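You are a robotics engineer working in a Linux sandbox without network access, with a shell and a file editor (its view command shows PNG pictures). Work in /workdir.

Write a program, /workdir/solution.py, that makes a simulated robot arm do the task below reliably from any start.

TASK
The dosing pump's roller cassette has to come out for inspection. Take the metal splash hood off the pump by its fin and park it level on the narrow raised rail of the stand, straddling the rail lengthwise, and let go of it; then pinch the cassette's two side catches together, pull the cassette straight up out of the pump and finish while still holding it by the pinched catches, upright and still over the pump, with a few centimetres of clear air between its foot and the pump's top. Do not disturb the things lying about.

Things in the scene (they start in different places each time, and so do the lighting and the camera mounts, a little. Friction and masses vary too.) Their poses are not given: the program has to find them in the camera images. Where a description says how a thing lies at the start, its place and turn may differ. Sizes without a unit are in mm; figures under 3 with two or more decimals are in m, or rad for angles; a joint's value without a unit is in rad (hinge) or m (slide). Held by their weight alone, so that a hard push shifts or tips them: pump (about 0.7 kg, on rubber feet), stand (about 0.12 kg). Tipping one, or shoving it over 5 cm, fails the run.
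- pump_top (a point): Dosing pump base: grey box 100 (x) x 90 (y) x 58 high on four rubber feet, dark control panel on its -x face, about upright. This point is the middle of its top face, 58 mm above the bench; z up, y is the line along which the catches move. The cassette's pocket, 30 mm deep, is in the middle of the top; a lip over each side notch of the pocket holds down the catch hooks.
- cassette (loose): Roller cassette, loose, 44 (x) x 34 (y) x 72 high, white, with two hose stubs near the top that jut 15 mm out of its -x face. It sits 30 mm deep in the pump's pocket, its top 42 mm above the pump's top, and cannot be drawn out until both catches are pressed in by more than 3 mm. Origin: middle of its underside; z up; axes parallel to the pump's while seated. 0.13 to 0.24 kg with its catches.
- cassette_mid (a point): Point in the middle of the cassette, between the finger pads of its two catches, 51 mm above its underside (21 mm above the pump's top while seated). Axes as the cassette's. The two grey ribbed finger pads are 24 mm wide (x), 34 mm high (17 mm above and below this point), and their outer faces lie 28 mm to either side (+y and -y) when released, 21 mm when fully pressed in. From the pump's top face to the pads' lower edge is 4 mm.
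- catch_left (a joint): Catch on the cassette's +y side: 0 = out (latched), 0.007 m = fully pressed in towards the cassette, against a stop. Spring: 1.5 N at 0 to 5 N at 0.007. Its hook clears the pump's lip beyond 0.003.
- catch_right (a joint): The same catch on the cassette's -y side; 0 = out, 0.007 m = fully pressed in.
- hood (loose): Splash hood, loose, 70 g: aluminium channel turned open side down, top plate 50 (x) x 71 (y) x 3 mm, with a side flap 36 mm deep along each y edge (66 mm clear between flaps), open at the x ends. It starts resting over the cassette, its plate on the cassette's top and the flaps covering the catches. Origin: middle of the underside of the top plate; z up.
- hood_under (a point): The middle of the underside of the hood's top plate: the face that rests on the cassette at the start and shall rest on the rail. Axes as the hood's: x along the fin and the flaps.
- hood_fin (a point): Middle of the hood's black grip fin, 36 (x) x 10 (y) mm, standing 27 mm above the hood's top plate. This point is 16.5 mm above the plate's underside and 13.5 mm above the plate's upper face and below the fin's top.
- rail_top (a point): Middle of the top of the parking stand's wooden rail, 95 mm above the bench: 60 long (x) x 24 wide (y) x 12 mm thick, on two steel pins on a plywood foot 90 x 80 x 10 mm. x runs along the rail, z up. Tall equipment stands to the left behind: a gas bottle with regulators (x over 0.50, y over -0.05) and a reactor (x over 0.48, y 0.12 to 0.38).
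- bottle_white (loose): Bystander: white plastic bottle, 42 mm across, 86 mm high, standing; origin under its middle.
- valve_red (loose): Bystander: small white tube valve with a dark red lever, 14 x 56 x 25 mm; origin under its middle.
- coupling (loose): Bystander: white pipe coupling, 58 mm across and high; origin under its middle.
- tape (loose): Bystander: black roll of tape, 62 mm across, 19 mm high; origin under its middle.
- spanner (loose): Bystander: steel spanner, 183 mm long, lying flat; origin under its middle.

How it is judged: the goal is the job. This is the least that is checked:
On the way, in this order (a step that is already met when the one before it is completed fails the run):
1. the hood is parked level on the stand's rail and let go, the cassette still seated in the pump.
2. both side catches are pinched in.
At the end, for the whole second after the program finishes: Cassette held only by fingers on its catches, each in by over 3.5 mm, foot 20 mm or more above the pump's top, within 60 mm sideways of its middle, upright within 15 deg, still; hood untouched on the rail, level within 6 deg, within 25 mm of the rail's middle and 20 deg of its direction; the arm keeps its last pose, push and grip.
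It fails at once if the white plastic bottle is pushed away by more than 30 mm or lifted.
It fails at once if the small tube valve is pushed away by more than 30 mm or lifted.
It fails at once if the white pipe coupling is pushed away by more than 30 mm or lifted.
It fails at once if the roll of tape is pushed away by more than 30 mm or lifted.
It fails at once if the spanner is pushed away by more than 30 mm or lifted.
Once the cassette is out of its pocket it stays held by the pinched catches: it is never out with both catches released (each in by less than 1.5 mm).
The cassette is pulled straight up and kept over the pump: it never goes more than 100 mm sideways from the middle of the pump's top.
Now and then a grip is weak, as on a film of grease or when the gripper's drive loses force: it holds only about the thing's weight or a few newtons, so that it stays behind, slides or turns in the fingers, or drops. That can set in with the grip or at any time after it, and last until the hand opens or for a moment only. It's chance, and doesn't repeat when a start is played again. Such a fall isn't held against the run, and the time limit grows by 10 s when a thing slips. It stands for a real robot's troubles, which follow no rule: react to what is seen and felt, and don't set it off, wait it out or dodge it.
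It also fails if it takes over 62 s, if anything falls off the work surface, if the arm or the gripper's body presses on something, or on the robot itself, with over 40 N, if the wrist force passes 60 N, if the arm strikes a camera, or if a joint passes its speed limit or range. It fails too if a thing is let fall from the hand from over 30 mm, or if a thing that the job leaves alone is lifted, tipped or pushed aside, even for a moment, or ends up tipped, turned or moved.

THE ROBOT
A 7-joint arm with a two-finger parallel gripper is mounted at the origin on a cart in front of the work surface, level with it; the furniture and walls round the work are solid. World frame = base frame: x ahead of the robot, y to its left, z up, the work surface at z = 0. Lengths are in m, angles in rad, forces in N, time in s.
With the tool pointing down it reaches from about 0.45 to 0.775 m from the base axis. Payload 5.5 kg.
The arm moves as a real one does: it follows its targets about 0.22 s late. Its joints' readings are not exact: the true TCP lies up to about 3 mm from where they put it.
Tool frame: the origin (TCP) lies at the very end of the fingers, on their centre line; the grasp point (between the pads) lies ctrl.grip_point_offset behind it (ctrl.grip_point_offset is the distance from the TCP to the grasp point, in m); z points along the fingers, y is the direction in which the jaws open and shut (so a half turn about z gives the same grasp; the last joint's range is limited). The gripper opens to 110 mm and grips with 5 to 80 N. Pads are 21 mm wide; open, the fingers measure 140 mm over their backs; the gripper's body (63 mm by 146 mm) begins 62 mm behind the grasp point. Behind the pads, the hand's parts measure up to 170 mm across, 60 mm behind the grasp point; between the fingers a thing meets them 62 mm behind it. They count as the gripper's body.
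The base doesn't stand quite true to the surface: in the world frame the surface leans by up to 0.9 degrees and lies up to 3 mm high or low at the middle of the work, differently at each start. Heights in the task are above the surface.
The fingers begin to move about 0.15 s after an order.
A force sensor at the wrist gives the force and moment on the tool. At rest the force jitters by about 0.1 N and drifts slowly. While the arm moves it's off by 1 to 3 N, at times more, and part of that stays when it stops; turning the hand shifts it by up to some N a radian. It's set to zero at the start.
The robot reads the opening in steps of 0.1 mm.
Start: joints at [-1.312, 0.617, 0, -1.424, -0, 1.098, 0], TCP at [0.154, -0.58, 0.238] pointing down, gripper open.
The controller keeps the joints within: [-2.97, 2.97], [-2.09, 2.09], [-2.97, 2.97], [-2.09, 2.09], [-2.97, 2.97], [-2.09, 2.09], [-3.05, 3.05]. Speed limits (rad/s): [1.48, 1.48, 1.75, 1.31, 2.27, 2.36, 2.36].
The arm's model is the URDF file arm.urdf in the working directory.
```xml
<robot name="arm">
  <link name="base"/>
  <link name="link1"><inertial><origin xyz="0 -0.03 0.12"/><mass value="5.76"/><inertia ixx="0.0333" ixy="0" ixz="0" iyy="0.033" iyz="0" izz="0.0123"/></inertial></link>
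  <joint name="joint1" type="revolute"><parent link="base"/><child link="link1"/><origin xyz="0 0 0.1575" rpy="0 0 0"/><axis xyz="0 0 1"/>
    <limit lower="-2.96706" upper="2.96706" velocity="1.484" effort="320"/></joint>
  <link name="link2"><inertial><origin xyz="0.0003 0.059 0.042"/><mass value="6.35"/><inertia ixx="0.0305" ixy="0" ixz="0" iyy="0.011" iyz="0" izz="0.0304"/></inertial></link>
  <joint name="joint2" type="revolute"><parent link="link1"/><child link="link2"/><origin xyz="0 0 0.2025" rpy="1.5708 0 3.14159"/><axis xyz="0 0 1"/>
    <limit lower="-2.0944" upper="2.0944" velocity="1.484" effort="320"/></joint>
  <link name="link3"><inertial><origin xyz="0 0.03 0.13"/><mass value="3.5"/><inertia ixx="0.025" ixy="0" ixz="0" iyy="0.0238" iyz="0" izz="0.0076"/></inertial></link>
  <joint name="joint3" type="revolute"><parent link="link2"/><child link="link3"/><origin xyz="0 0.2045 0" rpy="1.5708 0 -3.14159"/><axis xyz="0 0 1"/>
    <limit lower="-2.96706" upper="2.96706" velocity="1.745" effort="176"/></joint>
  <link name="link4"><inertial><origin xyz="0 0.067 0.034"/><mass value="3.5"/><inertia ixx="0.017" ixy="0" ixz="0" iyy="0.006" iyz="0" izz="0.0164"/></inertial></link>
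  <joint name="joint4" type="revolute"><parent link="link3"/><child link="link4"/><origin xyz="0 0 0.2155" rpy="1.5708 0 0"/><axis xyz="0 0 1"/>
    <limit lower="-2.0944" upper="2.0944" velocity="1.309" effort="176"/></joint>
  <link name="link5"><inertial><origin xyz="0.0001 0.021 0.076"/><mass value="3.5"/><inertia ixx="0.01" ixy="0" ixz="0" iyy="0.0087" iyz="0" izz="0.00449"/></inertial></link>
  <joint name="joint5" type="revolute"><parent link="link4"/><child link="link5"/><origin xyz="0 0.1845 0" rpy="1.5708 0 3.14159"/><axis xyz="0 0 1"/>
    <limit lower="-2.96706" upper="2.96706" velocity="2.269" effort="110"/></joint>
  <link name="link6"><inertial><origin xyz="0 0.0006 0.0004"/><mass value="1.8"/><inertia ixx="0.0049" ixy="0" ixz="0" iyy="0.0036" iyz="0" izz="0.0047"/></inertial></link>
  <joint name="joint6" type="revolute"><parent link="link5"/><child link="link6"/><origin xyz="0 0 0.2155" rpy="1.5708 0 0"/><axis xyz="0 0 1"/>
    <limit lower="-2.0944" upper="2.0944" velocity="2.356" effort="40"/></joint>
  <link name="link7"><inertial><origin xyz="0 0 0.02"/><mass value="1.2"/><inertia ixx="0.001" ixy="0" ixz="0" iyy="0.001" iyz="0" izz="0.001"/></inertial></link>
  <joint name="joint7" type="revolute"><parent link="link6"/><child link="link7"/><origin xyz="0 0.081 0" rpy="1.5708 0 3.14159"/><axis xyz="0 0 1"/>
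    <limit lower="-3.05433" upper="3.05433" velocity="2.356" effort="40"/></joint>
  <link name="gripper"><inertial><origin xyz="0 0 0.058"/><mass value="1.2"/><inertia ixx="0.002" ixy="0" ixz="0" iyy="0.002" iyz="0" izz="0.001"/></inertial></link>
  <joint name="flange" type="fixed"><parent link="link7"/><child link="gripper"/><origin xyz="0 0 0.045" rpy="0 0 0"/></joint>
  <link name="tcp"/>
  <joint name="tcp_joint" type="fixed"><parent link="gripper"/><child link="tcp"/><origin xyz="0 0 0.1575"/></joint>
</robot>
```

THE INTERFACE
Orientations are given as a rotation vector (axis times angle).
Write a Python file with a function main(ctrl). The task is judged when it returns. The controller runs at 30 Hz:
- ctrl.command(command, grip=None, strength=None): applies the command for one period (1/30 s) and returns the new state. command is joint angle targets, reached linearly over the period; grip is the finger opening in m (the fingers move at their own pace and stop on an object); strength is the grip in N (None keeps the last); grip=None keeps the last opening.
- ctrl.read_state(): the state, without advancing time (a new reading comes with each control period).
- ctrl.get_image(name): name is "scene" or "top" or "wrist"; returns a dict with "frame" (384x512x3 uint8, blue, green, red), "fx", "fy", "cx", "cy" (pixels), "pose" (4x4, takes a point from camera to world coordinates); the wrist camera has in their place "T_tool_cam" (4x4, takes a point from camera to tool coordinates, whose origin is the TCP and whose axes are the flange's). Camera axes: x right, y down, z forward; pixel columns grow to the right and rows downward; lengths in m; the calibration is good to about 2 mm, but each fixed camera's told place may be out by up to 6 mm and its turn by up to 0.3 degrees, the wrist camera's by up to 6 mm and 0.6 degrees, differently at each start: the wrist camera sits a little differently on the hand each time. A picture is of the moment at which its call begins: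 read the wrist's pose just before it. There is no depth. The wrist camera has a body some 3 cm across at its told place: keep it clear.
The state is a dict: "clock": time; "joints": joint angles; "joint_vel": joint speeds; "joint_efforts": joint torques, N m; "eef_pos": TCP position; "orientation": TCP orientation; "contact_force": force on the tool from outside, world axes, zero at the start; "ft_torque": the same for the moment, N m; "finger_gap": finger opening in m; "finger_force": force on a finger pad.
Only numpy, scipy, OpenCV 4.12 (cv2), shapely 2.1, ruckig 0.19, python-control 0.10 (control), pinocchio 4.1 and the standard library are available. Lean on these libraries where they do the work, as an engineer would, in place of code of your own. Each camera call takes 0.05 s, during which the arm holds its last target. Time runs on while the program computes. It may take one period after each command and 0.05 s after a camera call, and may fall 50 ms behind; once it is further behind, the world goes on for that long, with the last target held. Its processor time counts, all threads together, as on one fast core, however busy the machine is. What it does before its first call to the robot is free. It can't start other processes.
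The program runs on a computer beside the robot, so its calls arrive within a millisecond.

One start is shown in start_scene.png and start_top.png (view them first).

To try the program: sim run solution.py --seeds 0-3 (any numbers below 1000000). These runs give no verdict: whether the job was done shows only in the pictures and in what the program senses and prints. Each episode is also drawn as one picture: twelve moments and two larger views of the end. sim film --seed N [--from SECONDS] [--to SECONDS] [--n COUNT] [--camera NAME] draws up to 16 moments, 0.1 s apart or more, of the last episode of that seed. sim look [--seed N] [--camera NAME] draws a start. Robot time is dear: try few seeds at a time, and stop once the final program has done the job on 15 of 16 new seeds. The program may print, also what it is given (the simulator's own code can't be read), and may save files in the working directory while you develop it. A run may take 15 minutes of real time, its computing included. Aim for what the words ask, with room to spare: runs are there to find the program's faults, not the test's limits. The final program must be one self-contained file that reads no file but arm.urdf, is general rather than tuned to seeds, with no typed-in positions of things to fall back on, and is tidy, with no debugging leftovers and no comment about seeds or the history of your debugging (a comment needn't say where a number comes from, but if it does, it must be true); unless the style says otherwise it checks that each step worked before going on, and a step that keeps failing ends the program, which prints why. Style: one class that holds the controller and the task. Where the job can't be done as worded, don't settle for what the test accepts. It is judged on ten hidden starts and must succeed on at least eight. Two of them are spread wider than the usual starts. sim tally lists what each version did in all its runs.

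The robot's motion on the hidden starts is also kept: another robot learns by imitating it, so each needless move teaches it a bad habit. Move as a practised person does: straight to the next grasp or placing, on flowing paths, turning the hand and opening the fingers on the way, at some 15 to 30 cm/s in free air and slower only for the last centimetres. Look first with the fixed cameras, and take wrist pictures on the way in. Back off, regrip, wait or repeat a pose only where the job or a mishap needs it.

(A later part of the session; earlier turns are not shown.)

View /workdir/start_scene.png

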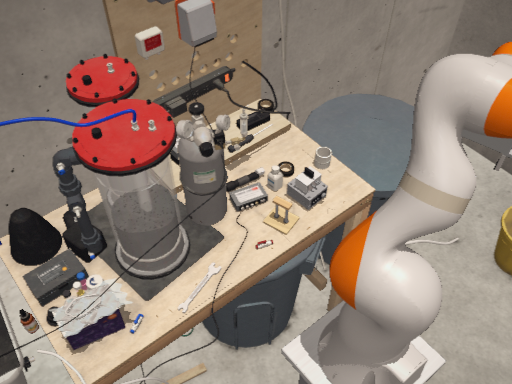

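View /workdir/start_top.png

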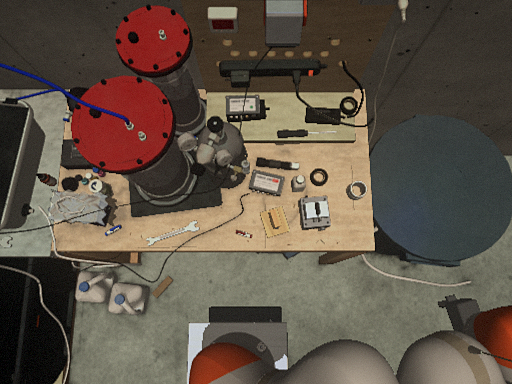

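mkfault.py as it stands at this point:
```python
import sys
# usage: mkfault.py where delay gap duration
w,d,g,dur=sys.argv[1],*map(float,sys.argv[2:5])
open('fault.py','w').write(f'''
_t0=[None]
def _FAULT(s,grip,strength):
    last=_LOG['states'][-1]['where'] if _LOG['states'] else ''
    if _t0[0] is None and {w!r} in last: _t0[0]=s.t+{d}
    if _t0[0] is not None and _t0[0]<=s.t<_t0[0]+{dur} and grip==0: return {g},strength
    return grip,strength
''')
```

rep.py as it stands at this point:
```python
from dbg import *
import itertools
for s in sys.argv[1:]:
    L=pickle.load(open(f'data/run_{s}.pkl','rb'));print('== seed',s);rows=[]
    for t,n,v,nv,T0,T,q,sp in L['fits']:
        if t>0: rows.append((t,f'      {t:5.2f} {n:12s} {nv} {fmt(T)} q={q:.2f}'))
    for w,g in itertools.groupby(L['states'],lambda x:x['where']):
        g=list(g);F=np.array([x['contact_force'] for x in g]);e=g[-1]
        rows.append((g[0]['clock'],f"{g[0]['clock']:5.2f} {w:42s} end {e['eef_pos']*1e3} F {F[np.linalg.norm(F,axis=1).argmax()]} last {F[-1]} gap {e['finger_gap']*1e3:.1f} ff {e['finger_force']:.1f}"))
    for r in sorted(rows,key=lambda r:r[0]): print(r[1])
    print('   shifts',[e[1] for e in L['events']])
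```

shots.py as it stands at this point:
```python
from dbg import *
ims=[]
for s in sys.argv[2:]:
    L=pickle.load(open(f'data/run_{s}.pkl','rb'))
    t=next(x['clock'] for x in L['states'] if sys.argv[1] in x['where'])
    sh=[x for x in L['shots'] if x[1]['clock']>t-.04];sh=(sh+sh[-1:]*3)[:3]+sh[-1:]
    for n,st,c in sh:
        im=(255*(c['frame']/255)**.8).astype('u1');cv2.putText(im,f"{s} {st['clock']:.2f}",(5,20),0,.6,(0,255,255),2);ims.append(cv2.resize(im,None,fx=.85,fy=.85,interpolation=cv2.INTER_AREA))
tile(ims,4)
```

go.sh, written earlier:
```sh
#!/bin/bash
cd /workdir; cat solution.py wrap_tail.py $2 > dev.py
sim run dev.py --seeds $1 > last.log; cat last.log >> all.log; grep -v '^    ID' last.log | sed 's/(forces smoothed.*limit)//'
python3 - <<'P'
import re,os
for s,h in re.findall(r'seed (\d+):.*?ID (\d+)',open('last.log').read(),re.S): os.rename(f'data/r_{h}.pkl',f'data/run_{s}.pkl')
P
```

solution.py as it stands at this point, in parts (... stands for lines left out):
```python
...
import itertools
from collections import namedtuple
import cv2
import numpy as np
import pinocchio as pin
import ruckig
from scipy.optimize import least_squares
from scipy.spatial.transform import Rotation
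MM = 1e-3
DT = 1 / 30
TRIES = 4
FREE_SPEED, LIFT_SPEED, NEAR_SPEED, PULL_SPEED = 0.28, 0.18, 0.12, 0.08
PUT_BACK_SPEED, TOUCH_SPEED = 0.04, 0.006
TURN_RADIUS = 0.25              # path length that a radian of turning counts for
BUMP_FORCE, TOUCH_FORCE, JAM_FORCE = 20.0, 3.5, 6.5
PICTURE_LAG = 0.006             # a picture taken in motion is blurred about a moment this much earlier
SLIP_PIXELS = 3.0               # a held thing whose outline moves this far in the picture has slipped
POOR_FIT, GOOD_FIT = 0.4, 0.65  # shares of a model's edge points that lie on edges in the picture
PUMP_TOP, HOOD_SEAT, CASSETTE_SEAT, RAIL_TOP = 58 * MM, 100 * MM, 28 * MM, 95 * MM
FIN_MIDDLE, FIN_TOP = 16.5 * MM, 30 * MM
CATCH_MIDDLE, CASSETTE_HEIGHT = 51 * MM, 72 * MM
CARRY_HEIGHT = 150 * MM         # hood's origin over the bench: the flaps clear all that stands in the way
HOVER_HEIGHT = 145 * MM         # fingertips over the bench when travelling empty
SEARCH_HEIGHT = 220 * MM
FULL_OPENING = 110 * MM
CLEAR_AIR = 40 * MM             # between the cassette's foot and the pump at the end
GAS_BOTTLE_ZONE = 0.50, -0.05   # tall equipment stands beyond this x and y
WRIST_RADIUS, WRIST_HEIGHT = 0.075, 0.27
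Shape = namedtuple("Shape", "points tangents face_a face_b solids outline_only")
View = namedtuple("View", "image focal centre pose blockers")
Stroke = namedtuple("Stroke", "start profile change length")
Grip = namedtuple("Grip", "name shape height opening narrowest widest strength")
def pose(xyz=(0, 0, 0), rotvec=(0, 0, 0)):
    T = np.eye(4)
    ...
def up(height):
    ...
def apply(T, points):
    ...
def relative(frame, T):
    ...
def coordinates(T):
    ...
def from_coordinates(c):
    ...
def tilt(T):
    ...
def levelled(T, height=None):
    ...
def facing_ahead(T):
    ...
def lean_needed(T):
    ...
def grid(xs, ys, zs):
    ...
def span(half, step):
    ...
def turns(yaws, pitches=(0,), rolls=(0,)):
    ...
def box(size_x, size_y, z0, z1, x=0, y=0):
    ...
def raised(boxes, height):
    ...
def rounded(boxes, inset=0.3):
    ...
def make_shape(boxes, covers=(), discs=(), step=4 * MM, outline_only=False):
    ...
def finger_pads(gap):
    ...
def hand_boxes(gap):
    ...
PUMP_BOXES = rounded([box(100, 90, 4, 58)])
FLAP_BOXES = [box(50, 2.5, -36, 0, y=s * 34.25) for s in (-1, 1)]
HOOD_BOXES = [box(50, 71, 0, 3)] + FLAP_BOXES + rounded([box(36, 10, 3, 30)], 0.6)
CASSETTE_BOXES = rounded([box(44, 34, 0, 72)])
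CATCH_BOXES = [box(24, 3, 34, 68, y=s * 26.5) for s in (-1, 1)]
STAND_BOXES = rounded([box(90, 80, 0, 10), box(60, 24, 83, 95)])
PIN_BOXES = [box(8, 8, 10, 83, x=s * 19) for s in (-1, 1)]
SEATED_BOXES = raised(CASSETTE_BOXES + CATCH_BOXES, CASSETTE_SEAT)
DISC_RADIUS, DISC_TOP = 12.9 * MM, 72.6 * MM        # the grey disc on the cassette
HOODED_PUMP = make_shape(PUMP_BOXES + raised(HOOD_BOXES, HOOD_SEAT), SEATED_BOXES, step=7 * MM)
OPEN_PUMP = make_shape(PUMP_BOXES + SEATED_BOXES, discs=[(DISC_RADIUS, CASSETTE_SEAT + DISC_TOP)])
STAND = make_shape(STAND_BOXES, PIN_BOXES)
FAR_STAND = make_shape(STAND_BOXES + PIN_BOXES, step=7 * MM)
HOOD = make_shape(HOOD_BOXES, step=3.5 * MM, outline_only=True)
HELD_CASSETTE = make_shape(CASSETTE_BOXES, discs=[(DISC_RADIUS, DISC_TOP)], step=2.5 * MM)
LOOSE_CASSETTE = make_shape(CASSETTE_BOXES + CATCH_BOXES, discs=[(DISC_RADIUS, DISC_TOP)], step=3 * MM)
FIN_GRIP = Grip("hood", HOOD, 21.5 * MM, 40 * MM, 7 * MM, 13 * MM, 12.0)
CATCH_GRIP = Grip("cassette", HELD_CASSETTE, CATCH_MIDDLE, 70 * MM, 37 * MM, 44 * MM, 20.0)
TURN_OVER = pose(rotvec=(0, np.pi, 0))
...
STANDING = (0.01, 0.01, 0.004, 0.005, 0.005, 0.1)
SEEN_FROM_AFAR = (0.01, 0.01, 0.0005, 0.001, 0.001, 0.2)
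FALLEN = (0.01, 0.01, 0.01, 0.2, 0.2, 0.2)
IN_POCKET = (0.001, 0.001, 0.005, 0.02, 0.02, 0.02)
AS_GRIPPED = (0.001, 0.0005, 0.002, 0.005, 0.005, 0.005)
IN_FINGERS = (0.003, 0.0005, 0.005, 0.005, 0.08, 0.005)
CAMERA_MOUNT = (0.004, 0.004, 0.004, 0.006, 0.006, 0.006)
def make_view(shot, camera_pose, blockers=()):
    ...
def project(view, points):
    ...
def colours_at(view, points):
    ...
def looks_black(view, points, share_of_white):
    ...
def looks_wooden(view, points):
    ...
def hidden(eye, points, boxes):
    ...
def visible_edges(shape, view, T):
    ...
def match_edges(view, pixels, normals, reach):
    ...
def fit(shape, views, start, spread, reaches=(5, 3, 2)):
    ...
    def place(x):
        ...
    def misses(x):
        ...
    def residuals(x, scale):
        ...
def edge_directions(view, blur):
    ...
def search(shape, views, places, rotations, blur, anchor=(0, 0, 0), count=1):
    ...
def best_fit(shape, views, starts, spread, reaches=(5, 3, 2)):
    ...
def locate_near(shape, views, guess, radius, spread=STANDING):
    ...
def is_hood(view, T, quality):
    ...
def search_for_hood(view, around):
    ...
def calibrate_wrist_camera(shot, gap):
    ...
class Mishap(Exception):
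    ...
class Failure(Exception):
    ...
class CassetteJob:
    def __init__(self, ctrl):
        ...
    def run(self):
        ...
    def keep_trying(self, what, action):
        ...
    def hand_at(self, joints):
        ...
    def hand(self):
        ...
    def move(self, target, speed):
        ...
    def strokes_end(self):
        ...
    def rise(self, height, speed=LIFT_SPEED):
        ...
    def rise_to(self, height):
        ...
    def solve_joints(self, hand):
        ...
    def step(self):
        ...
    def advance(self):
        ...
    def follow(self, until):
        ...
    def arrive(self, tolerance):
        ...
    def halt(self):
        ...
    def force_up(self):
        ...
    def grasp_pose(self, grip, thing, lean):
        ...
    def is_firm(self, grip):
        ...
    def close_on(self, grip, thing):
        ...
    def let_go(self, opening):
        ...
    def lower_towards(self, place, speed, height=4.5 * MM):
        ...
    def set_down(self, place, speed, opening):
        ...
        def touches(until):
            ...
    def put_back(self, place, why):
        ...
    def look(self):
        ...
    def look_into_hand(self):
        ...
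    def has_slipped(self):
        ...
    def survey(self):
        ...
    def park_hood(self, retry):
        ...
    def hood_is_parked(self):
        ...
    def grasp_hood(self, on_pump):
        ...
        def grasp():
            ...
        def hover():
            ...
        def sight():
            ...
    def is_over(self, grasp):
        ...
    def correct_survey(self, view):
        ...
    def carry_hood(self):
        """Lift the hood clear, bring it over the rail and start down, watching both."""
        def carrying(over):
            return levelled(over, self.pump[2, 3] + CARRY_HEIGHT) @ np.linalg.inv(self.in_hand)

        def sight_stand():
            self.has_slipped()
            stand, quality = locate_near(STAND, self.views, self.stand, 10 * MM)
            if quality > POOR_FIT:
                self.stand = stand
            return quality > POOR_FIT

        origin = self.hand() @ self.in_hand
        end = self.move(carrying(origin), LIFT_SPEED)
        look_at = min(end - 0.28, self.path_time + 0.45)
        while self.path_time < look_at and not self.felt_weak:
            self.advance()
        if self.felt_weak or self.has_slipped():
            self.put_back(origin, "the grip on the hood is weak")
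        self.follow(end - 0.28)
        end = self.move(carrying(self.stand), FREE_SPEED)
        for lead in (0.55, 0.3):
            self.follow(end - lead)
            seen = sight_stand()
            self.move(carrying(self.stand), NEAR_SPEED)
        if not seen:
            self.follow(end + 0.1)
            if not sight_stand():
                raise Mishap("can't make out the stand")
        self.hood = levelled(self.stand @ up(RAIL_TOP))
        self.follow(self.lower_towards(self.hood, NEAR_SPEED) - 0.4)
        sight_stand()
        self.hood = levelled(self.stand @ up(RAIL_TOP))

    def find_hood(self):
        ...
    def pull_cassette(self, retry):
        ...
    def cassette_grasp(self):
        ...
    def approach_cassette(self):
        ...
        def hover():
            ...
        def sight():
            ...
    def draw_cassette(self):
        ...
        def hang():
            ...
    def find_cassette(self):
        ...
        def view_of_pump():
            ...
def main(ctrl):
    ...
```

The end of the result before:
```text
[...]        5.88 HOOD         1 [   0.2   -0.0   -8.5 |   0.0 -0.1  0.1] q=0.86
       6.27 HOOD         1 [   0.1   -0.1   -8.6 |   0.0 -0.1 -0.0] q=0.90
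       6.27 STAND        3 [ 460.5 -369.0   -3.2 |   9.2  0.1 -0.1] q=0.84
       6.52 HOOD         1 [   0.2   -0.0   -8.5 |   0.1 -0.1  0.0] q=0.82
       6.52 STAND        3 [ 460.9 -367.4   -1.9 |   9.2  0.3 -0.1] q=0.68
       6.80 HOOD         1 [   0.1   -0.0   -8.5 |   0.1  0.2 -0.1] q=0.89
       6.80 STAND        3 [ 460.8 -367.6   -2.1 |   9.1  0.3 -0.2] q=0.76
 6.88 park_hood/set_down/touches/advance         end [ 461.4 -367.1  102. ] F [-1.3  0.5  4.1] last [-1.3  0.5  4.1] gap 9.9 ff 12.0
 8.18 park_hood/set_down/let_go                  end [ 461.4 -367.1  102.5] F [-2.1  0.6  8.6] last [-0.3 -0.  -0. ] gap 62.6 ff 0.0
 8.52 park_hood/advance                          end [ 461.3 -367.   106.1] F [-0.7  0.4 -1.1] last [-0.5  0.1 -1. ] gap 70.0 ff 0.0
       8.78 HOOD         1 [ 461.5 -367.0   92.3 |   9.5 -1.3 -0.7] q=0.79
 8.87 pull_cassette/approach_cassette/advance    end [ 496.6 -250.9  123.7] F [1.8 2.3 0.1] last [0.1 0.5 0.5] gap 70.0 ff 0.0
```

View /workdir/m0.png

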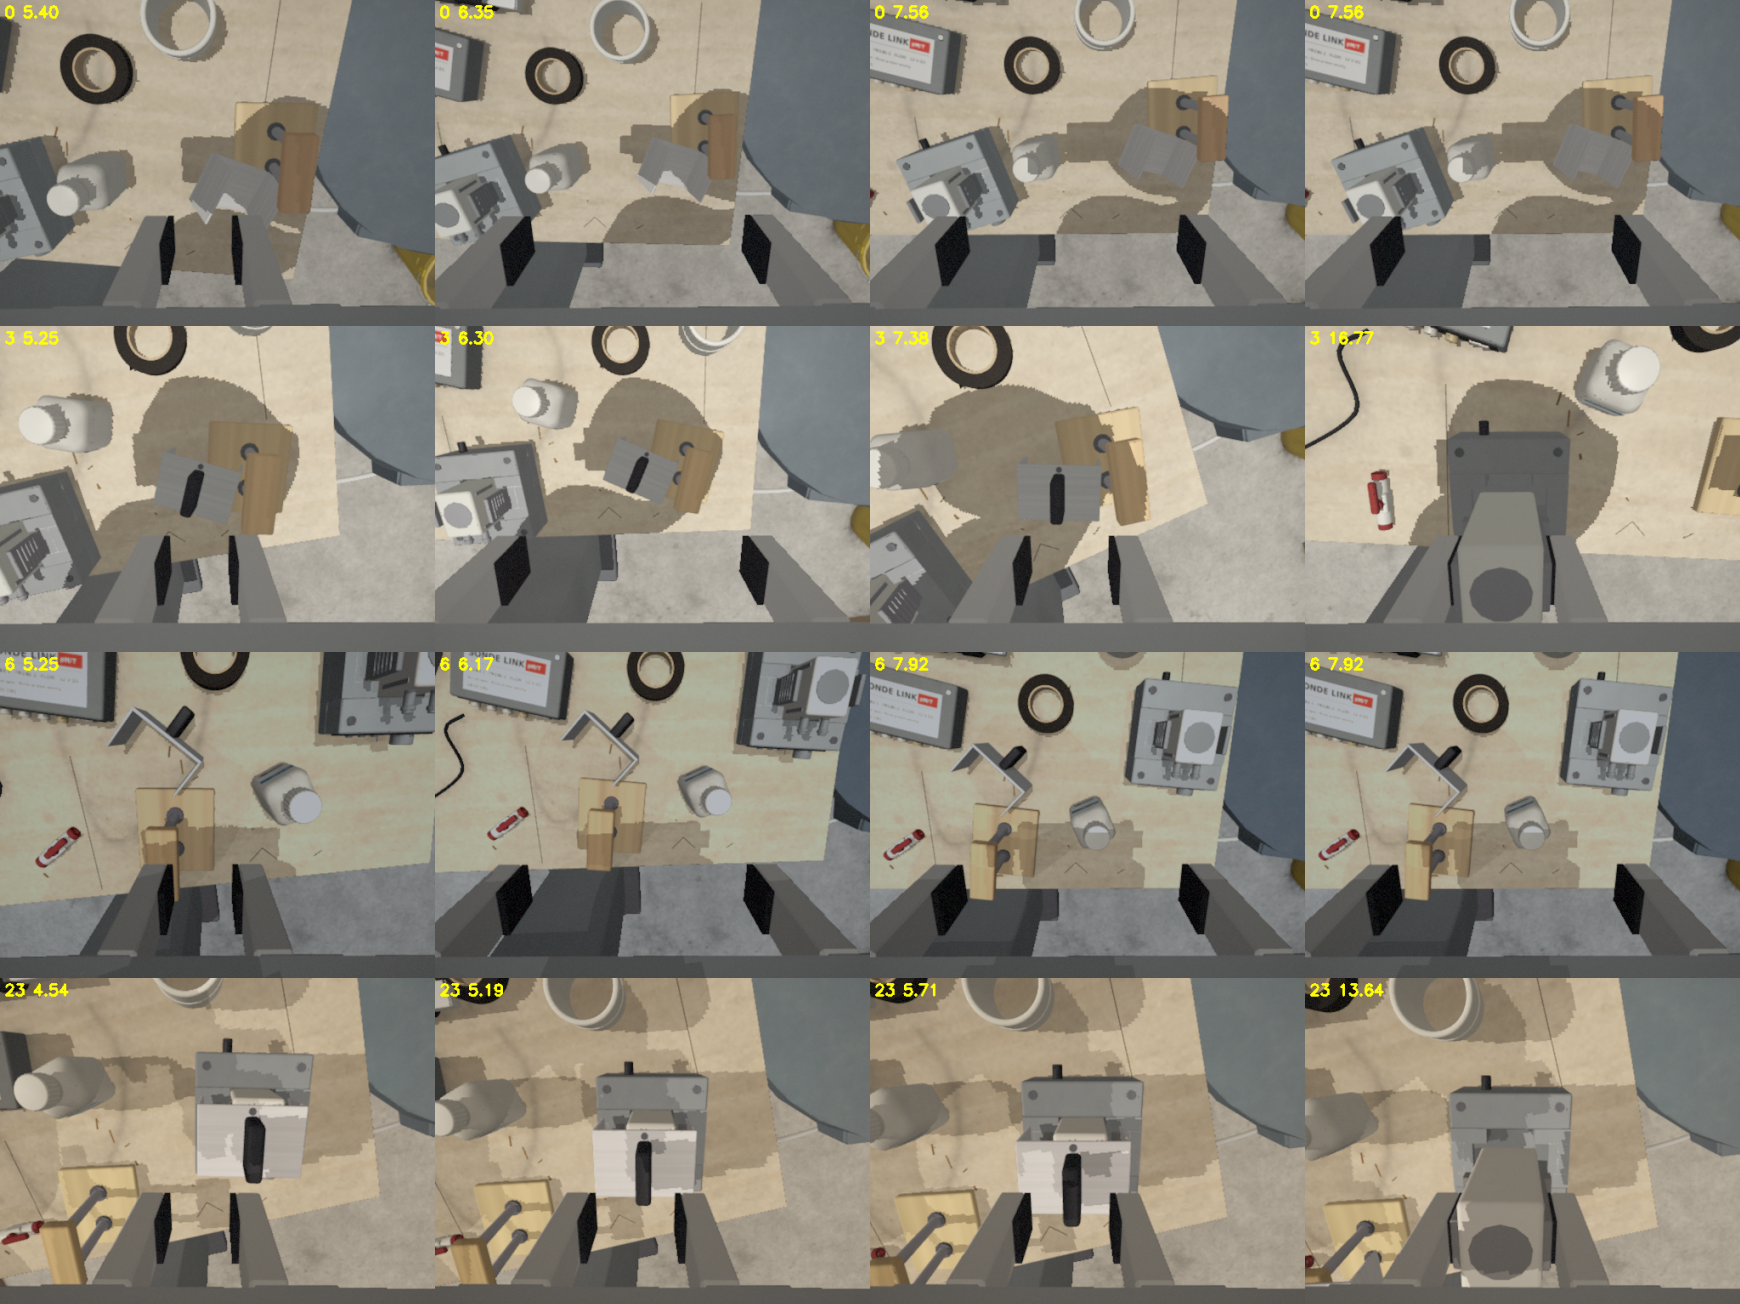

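```bash
cd /workdir; python3 - <<'E'
s=open('solution.py').read()
def rep(a,b):
    global s
    assert s.count(a)==1,a
    s=s.replace(a,b)
rep('''        end = self.move(carrying(origin), LIFT_SPEED)
''','''        end = self.move(carrying(origin), LIFT_SPEED)
        x, y, z = relative(self.stand, origin)[:3, 3]
        if z < RAIL_TOP - 20 * MM and abs(x) < 70 * MM and abs(y) < 62 * MM:       # fallen half under the rail
            aside = pose(self.stand[:3, 1] * (np.copysign(62 * MM, y) - y))
            self.move(carrying(aside @ origin), NEAR_SPEED)
''')
open('solution.py','w').write(s)
E
python3 mkfault.py draw_cas 0.05 0.06 0.7; ./go.sh 24 fault.py | grep -v drawn;  python3 mkfault.py draw_cas 0.85 0.06 0.25; ./go.sh 25,26 fault.py| grep -v drawn
cat > fault.py <<'E'
_t0=[None];_cmd=_Ctrl.command
def _c2(s,q,grip=None,strength=None):
    st=_cmd(s,q,grip,strength)
    if _t0[0] is None and 'draw' in _LOG['states'][-1]['where']: _t0[0]=s.t+1.0
    if _t0[0] and _t0[0]<s.t<_t0[0]+.2: st=dict(st,finger_force=6.0)
    return st
_Ctrl.command=_c2
E
./go.sh 27,28 fault.py | grep -v drawn;  for s in 24 25 26 27 28; do python3 rep.py $s | cut -c1-190 | sed -n '1p;/draw_cas/,$p'; done
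sed -i 's/t=next.*/t=next(x["clock"] for x in L["states"] if sys.argv[1] in x["where"] and "cassette" in x["where"])/' shots.py; python3 shots.py let_go 24 25 26 27 28
```

View /workdir/m0.png

```text
seed 24: ran (17.72 s, 0.6 s of it while the program computed)
  peaks : {'wrist_N': 22.97, 'joint_speed': 0.43}
  printed:
    11.2 s: the pinch on the catches has weakened
    Done: the hood is parked and the cassette is held clear of the pump.
1 run
seed 25: ran (14.62 s, 0.16 s of it while the program computed)
  peaks : {'wrist_N': 15.44, 'joint_speed': 0.33}
  printed:
    10.4 s: the cassette slipped out of the fingers
    Done: the hood is parked and the cassette is held clear of the pump.
seed 26: ran (15.07 s, 0.1 s of it while the program computed)
  peaks : {'wrist_N': 20.27, 'joint_speed': 0.36}
  printed:
    10.9 s: the cassette slipped out of the fingers
    Done: the hood is parked and the cassette is held clear of the pump.
2 run
seed 27: ran (20.5 s, 0.7 s of it while the program computed)
  peaks : {'wrist_N': 22.43, 'joint_speed': 0.45}
  printed:
    14.0 s: the pinch on the catches has weakened
    Done: the hood is parked and the cassette is held clear of the pump.
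seed 28: ran (17.52 s, 0.08 s of it while the program computed)
  peaks : {'wrist_N': 23.75, 'joint_speed': 0.43}
  printed:
    14.1 s: the pinch on the catches has weakened
    Done: the hood is parked and the cassette is held clear of the pump.
2 run
== seed 24
 9.97 pull_cassette/draw_cassette/advance        end [ 440.  -131.3   67.6] F [-4.5  0.7 22.9] last [-0.9  0.  -1.2] gap 41.7 ff 5.3
10.24 pull_cassette/draw_cassette/put_back/advance end [ 440.1 -131.4   69.2] F [-0.3  0.7  2.7] last [-0.2 -0.1 -0.3] gap 60.0 ff 0.0
10.51 pull_cassette/draw_cassette/put_back/set_down/touches/advance end [ 440.2 -131.5   68.3] F [-0.2  0.5  4.2] last [-0.2  0.5  4.2] gap 50.9 ff 2.9
10.97 pull_cassette/draw_cassette/put_back/set_down/let_go end [ 440.2 -131.5   68.8] F [-4.1  5.2 30.6] last [-0.3  0.2  0.2] gap 64.6 ff 0.0
      11.21 LOOSE_CASSETTE 1 [ 438.9 -130.9   23.3 |  -0.1  0.3  0.8] q=0.62
      11.21 LOOSE_CASSETTE 1 [ 438.8 -131.4   39.1 |  -0.0 -0.3  0.4] q=0.56
11.29 pull_cassette/find_cassette/advance        end [ 440.7 -131.6  134.4] F [ 0.1 -1.7 -1.7] last [-0.7 -0.3  0.8] gap 70.0 ff 0.0
11.99 pull_cassette/find_cassette/arrive         end [ 440.3 -132.5  167.5] F [-0.9 -1.2 -0.6] last [0.1 0.4 0.8] gap 70.0 ff 0.0
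      12.26 LOOSE_CASSETTE 1 [ 440.7 -133.2   22.6 |  -0.1 -1.1 -0.9] q=0.81
      12.26 LOOSE_CASSETTE 1 [ 413.5 -134.1   25.7 |  -0.1 20.5 -1.8] q=0.64
      12.26 LOOSE_CASSETTE 1 [ 448.0 -134.2   22.3 |   0.1 -8.2 -1.8] q=0.69
      12.26 LOOSE_CASSETTE 1 [ 437.6 -133.2   24.5 |  -0.9  2.5 -0.8] q=0.62
      12.26 LOOSE_CASSETTE 1 [ 455.2 -138.3   37.5 |  -0.2 -9.1 -3.5] q=0.48
12.83 pull_cassette/find_cassette/advance        end [ 440.7 -133.3  115.4] F [-1.4  0.   1.1] last [-1.1  0.5 -0.9] gap 70.0 ff 0.0
      13.60 LOOSE_CASSETTE 2 [ 440.8 -133.5   24.0 |   0.1 -0.9 -1.2] q=0.77
13.68 pull_cassette/arrive                       end [ 440.8 -133.5   65.2] F [-0.7 -0.8  1.3] last [-0.3 -0.1 -0.7] gap 70.0 ff 0.0
14.55 pull_cassette/close_on                     end [ 440.9 -133.5   62.9] F [-3.5  4.3 24.3] last [-3.3  1.4 20.1] gap 40.5 ff 20.1
      14.82 HELD_CASSETTE 1 [  -0.3   -0.3  -39.3 |   0.0 -0.8  0.0] q=0.84
14.90 pull_cassette/draw_cassette/advance        end [ 441.4 -133.5  134.4] F [-4.   1.9 21.5] last [-0.2 -0.2 -2.1] gap 40.1 ff 20.0
      15.20 HELD_CASSETTE 1 [  -1.2   -0.3  -38.8 |   0.0  0.1  0.1] q=0.84
      15.55 HELD_CASSETTE 1 [  -1.2   -0.1  -39.0 |   0.1 -0.3  0.2] q=0.96
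      15.93 HELD_CASSETTE 1 [  -1.2   -0.0  -39.0 |   0.1 -0.3  0.3] q=0.96
      16.28 HELD_CASSETTE 1 [  -1.2   -0.0  -39.1 |   0.1 -0.3  0.3] q=0.92
      16.37 HELD_CASSETTE 1 [  -1.2   -0.0  -39.1 |   0.1 -0.3  0.3] q=0.95
   shifts [0.5, 0.5, 0.4, 0.4, 0.5, 0.8, 0.8, 0.8, 0.8]
== seed 25
 8.99 pull_cassette/draw_cassette/advance        end [ 507.4 -339.1  127.9] F [-3.   0.4 16. ] last [-0.5  0.2 -0.8] gap 41.7 ff 5.4
       9.29 HELD_CASSETTE 1 [  -1.8   -0.2  -39.8 |  -0.0  2.1 -0.3] q=0.89
       9.68 HELD_CASSETTE 1 [  -0.8   -0.2  -40.7 |   0.0  1.1 -0.2] q=0.86
10.06 pull_cassette/draw_cassette/put_back/advance end [ 507.4 -339.1  129.5] F [-0.3 -0.1  2.1] last [-0.3  0.3  0.2] gap 50.8 ff 0.0
10.32 pull_cassette/draw_cassette/put_back/set_down/touches/advance end [ 507.3 -339.1  128.8] F [-0.2  0.5  0. ] last [-0.2  0.3  0.1] gap 27.7 ff 0.0
10.39 pull_cassette/find_cassette/let_go         end [ 507.3 -339.1  128.7] F [-0.6  0.2  0.2] last [-0.5  0.2 -0.1] gap 64.2 ff 0.0
      10.72 LOOSE_CASSETTE 1 [ 506.7 -340.1   42.7 |   5.0  1.4  0.1] q=0.80
      10.72 LOOSE_CASSETTE 1 [ 505.8 -339.4   28.1 |   4.6  1.5  1.0] q=0.48
10.81 pull_cassette/arrive                       end [ 506.7 -340.    83.5] F [1.  0.2 0.7] last [0.  0.1 0.4] gap 70.0 ff 0.0
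11.74 pull_cassette/close_on                     end [ 506.6 -340.1   81.3] F [ 1.2 -2.3 -4.3] last [-0.7  0.1 -1.6] gap 40.1 ff 20.0
      12.01 HELD_CASSETTE 1 [   0.2    0.1  -38.0 |   0.0  1.6 -0.1] q=0.91
12.09 pull_cassette/draw_cassette/advance        end [ 505.6 -340.2  134.5] F [-0.7  0.1 -2.8] last [-0.1  0.1 -1.6] gap 40.1 ff 20.0
      12.39 HELD_CASSETTE 1 [  -0.6    0.0  -37.2 |   0.0  2.5 -0.1] q=0.90
      12.74 HELD_CASSETTE 1 [   0.8   -0.2  -38.2 |   0.0  1.1 -0.3] q=0.81
      13.09 HELD_CASSETTE 1 [   0.8   -0.1  -38.3 |   0.0  1.1 -0.2] q=0.81
      13.28 HELD_CASSETTE 1 [   0.8   -0.1  -38.3 |   0.0  1.1 -0.2] q=0.81
   shifts [1.3, 0.4, 0.4, 0.7, 1.6, 1.3, 0.4, 0.5, 0.4, 0.4]
== seed 26
 9.50 pull_cassette/draw_cassette/advance        end [ 476.1 -258.7  124. ] F [-3.1  2.2 16.9] last [-0.7  0.5 -0.4] gap 41.8 ff 5.2
       9.80 HELD_CASSETTE 1 [  -2.2   -0.2  -37.7 |  -0.2  2.7 -0.1] q=0.98
      10.18 HELD_CASSETTE 1 [  -0.5   -0.3  -38.8 |  -0.2  1.0 -0.2] q=0.94
10.57 pull_cassette/draw_cassette/put_back/advance end [ 476.1 -258.7  125.4] F [0.5 0.3 1.9] last [ 0.1  0.3 -0.8] gap 50.8 ff 0.0
10.83 pull_cassette/draw_cassette/put_back/set_down/touches/advance end [ 476.  -258.7  124.8] F [-0.   0.4 -0.6] last [ 0.2  0.1 -0.4] gap 27.7 ff 0.0
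10.90 pull_cassette/find_cassette/let_go         end [ 476.1 -258.7  124.7] F [-0.1  0.6 -0.2] last [ 0.2  0.4 -0.1] gap 64.2 ff 0.0
      11.23 LOOSE_CASSETTE 1 [ 475.1 -259.0   40.5 | -13.9  1.3 -0.2] q=0.81
      11.23 LOOSE_CASSETTE 1 [ 474.8 -258.1   26.5 | -13.9  1.3  0.8] q=0.44
11.32 pull_cassette/arrive                       end [ 475.1 -258.9   81.6] F [-0.4  0.3 -1.6] last [ 0.3  0.8 -0.8] gap 70.0 ff 0.0
12.22 pull_cassette/close_on                     end [ 475.1 -258.9   79.2] F [ 0.8 -0.2 -4. ] last [ 0.2  0.4 -2.2] gap 40.1 ff 19.9
      12.48 HELD_CASSETTE 1 [   0.5   -0.2  -37.7 |  -0.1  1.4 -0.2] q=0.90
12.57 pull_cassette/draw_cassette/advance        end [ 474.1 -258.8  130.6] F [-0.   0.3 -3. ] last [ 0.   0.2 -2.6] gap 40.1 ff 20.0
      12.83 HELD_CASSETTE 1 [   0.1   -0.3  -37.2 |  -0.2  2.0 -0.2] q=0.97
      13.18 HELD_CASSETTE 1 [   1.0   -0.4  -38.0 |  -0.2  1.0 -0.3] q=0.92
      13.53 HELD_CASSETTE 1 [   1.0   -0.4  -38.0 |  -0.2  1.0 -0.3] q=0.93
      13.72 HELD_CASSETTE 1 [   1.0   -0.4  -38.0 |  -0.1  1.0 -0.3] q=0.90
   shifts [1.1, 0.4, 0.7, 0.6, 1.0, 0.7, 0.3, 0.4, 0.4, 0.4]
== seed 27
 9.70 pull_cassette/draw_cassette/advance/_c2    end [ 471.5 -398.   128.2] F [-2.9  2.5 16.6] last [-0.1  0.5 -0.6] gap 40.0 ff 20.0
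       9.97 HELD_CASSETTE 1 [  -1.5   -0.3  -39.6 |   0.0  1.1 -0.2] q=0.93
      10.32 HELD_CASSETTE 1 [  -1.2   -0.1  -39.8 |   0.0  0.8 -0.0] q=0.95
      10.70 HELD_CASSETTE 1 [  -0.6   -0.0  -40.5 |   0.1  0.1  0.0] q=0.93
10.82 pull_cassette/draw_cassette/put_back/advance/_c2 end [ 471.4 -398.   129.2] F [ 0.   0.4 -2. ] last [ 0.   0.4 -1.9] gap 40.0 ff 20.0
11.08 pull_cassette/draw_cassette/put_back/set_down/touches/advance/_c2 end [ 471.6 -397.9   63.6] F [-1.4  1.7  6.8] last [-1.4  1.7  6.8] gap 40.1 ff 20.0
13.75 pull_cassette/draw_cassette/put_back/set_down/let_go/_c2 end [ 471.6 -397.9   64. ] F [-3.1  3.  13.7] last [-0.   0.4  0.1] gap 64.6 ff 0.0
      13.98 LOOSE_CASSETTE 1 [ 470.3 -398.0   23.0 | -11.7  0.4 -0.0] q=0.62
      13.98 LOOSE_CASSETTE 1 [ 470.5 -397.7   55.0 | -12.1  0.1  0.3] q=0.54
14.07 pull_cassette/find_cassette/advance/_c2    end [ 471.8 -398.2  135.4] F [0.6 0.3 2.3] last [0.6 0.3 2.3] gap 70.0 ff 0.0
14.80 pull_cassette/find_cassette/arrive/_c2     end [ 471.5 -398.5  167.1] F [-0.4  1.1  2.5] last [-0.6  0.4  0.7] gap 70.0 ff 0.0
      15.07 LOOSE_CASSETTE 1 [ 470.3 -398.4   21.6 | -12.3  0.2  0.2] q=0.82
      15.07 LOOSE_CASSETTE 1 [ 466.6 -398.1   35.4 | -13.7  9.0 -1.4] q=0.49
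      15.07 LOOSE_CASSETTE 1 [ 481.5 -405.9   23.7 | -11.5 -10.7 -4.0] q=0.64
      15.07 LOOSE_CASSETTE 1 [ 451.6 -398.8   23.0 | -11.5 14.5 -3.1] q=0.66
      15.07 LOOSE_CASSETTE 1 [ 487.9 -403.0   38.9 | -11.9 -9.8  0.8] q=0.48
15.68 pull_cassette/find_cassette/advance/_c2    end [ 470.5 -398.5  114.4] F [-0.5  0.9  1.3] last [-0.1  1.  -1.2] gap 70.0 ff 0.0
      16.45 LOOSE_CASSETTE 2 [ 469.3 -398.4   22.4 | -12.1  1.1 -0.0] q=0.76
16.53 pull_cassette/arrive/_c2                   end [ 469.3 -398.3   63.7] F [-0.4  1.5  1.1] last [-0.4 -0.  -0.3] gap 70.0 ff 0.0
17.40 pull_cassette/close_on/_c2                 end [ 469.4 -398.4   61.5] F [-4.   2.3 21.3] last [-3.3  3.5 14.8] gap 40.5 ff 20.1
      17.67 HELD_CASSETTE 1 [   0.2    0.0  -37.8 |   0.0  1.1  0.0] q=0.90
17.75 pull_cassette/draw_cassette/advance/_c2    end [ 468.5 -398.2  131.8] F [-3.4  3.7 16. ] last [-0.4  0.5 -1.8] gap 40.1 ff 20.0
      18.02 HELD_CASSETTE 1 [  -0.5    0.1  -37.5 |   0.1  1.8  0.1] q=0.95
      18.37 HELD_CASSETTE 1 [   0.2    0.2  -37.9 |   0.1  1.2  0.2] q=0.96
      18.72 HELD_CASSETTE 1 [   1.3    0.1  -39.0 |   0.1  0.0  0.1] q=0.89
      19.07 HELD_CASSETTE 1 [   1.3    0.2  -39.0 |   0.1  0.1  0.2] q=0.93
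      19.15 HELD_CASSETTE 1 [   1.3    0.2  -39.1 |   0.1  0.0  0.2] q=0.91
   shifts [0.3, 0.8, 0.4, 0.5, 0.6, 0.6, 0.5, 0.5, 0.5, 0.9, 0.9, 0.9]
== seed 28
10.02 pull_cassette/draw_cassette/advance/_c2    end [ 456.1 -104.   128.8] F [-4.8  2.3 23.7] last [-0.2 -0.2  0. ] gap 40.0 ff 20.0
      10.28 HELD_CASSETTE 1 [  -2.8    0.1  -39.2 |  -0.0  2.1  0.1] q=0.83
      10.67 HELD_CASSETTE 1 [  -1.2   -0.1  -39.9 |  -0.1  0.6  0.0] q=0.69
      10.67 HELD_CASSETTE 1 [ -21.7   -0.1  -31.6 |  -0.0 17.9  0.1] q=0.31
      10.67 HELD_CASSETTE 1 [  -1.2   -0.1  -39.9 |  -0.1  0.6  0.0] q=0.69
11.08 pull_cassette/draw_cassette/put_back/advance/_c2 end [ 456.  -104.   130.2] F [ 0.1  0.3 -1.9] last [ 0.1  0.3 -1.8] gap 40.0 ff 20.0
11.35 pull_cassette/draw_cassette/put_back/set_down/touches/advance/_c2 end [ 455.8 -104.    67.2] F [-0.7  0.1  5.2] last [-0.7  0.1  5.2] gap 40.1 ff 20.0
13.88 pull_cassette/draw_cassette/put_back/set_down/let_go/_c2 end [ 455.9 -104.    67.6] F [-3.   0.9 16.6] last [0.  0.1 0.4] gap 64.6 ff 0.0
      14.12 LOOSE_CASSETTE 1 [ 454.1 -103.7   26.8 |  -4.5  0.0  0.1] q=0.66
      14.12 LOOSE_CASSETTE 1 [ 454.0 -104.0   43.7 |  -4.4 -0.4 -0.5] q=0.59
14.20 pull_cassette/arrive/_c2                   end [ 455.5 -103.9   67.1] F [0.5 0.5 0.5] last [-0.2  0.4  0.3] gap 70.0 ff 0.0
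14.40 pull_cassette/close_on/_c2                 end [ 454.7 -103.8   65.7] F [-3.4 -0.7 25.5] last [-3.5 -0.2 20.7] gap 40.6 ff 20.1
      14.67 HELD_CASSETTE 1 [  -1.5    0.0  -38.4 |   0.0  1.8  0.0] q=0.79
14.75 pull_cassette/draw_cassette/advance/_c2    end [ 454.4 -103.7  136. ] F [-3.8  0.  21.2] last [-0.2  0.1 -1.1] gap 40.1 ff 20.0
      15.05 HELD_CASSETTE 1 [  -1.4    0.1  -38.1 |   0.0  2.0  0.1] q=0.89
      15.43 HELD_CASSETTE 1 [  -0.4   -0.0  -38.3 |  -0.0  1.2  0.0] q=0.82
      15.78 HELD_CASSETTE 1 [  -0.4   -0.0  -38.3 |  -0.0  1.1 -0.0] q=0.83
      16.17 HELD_CASSETTE 1 [  -0.6   -0.1  -38.3 |  -0.0  1.3 -0.0] q=0.82
   shifts [0.2, 0.3, 0.3, 0.2, 0.9, 0.6, 0.7, 0.8, 0.9, 0.7]
```

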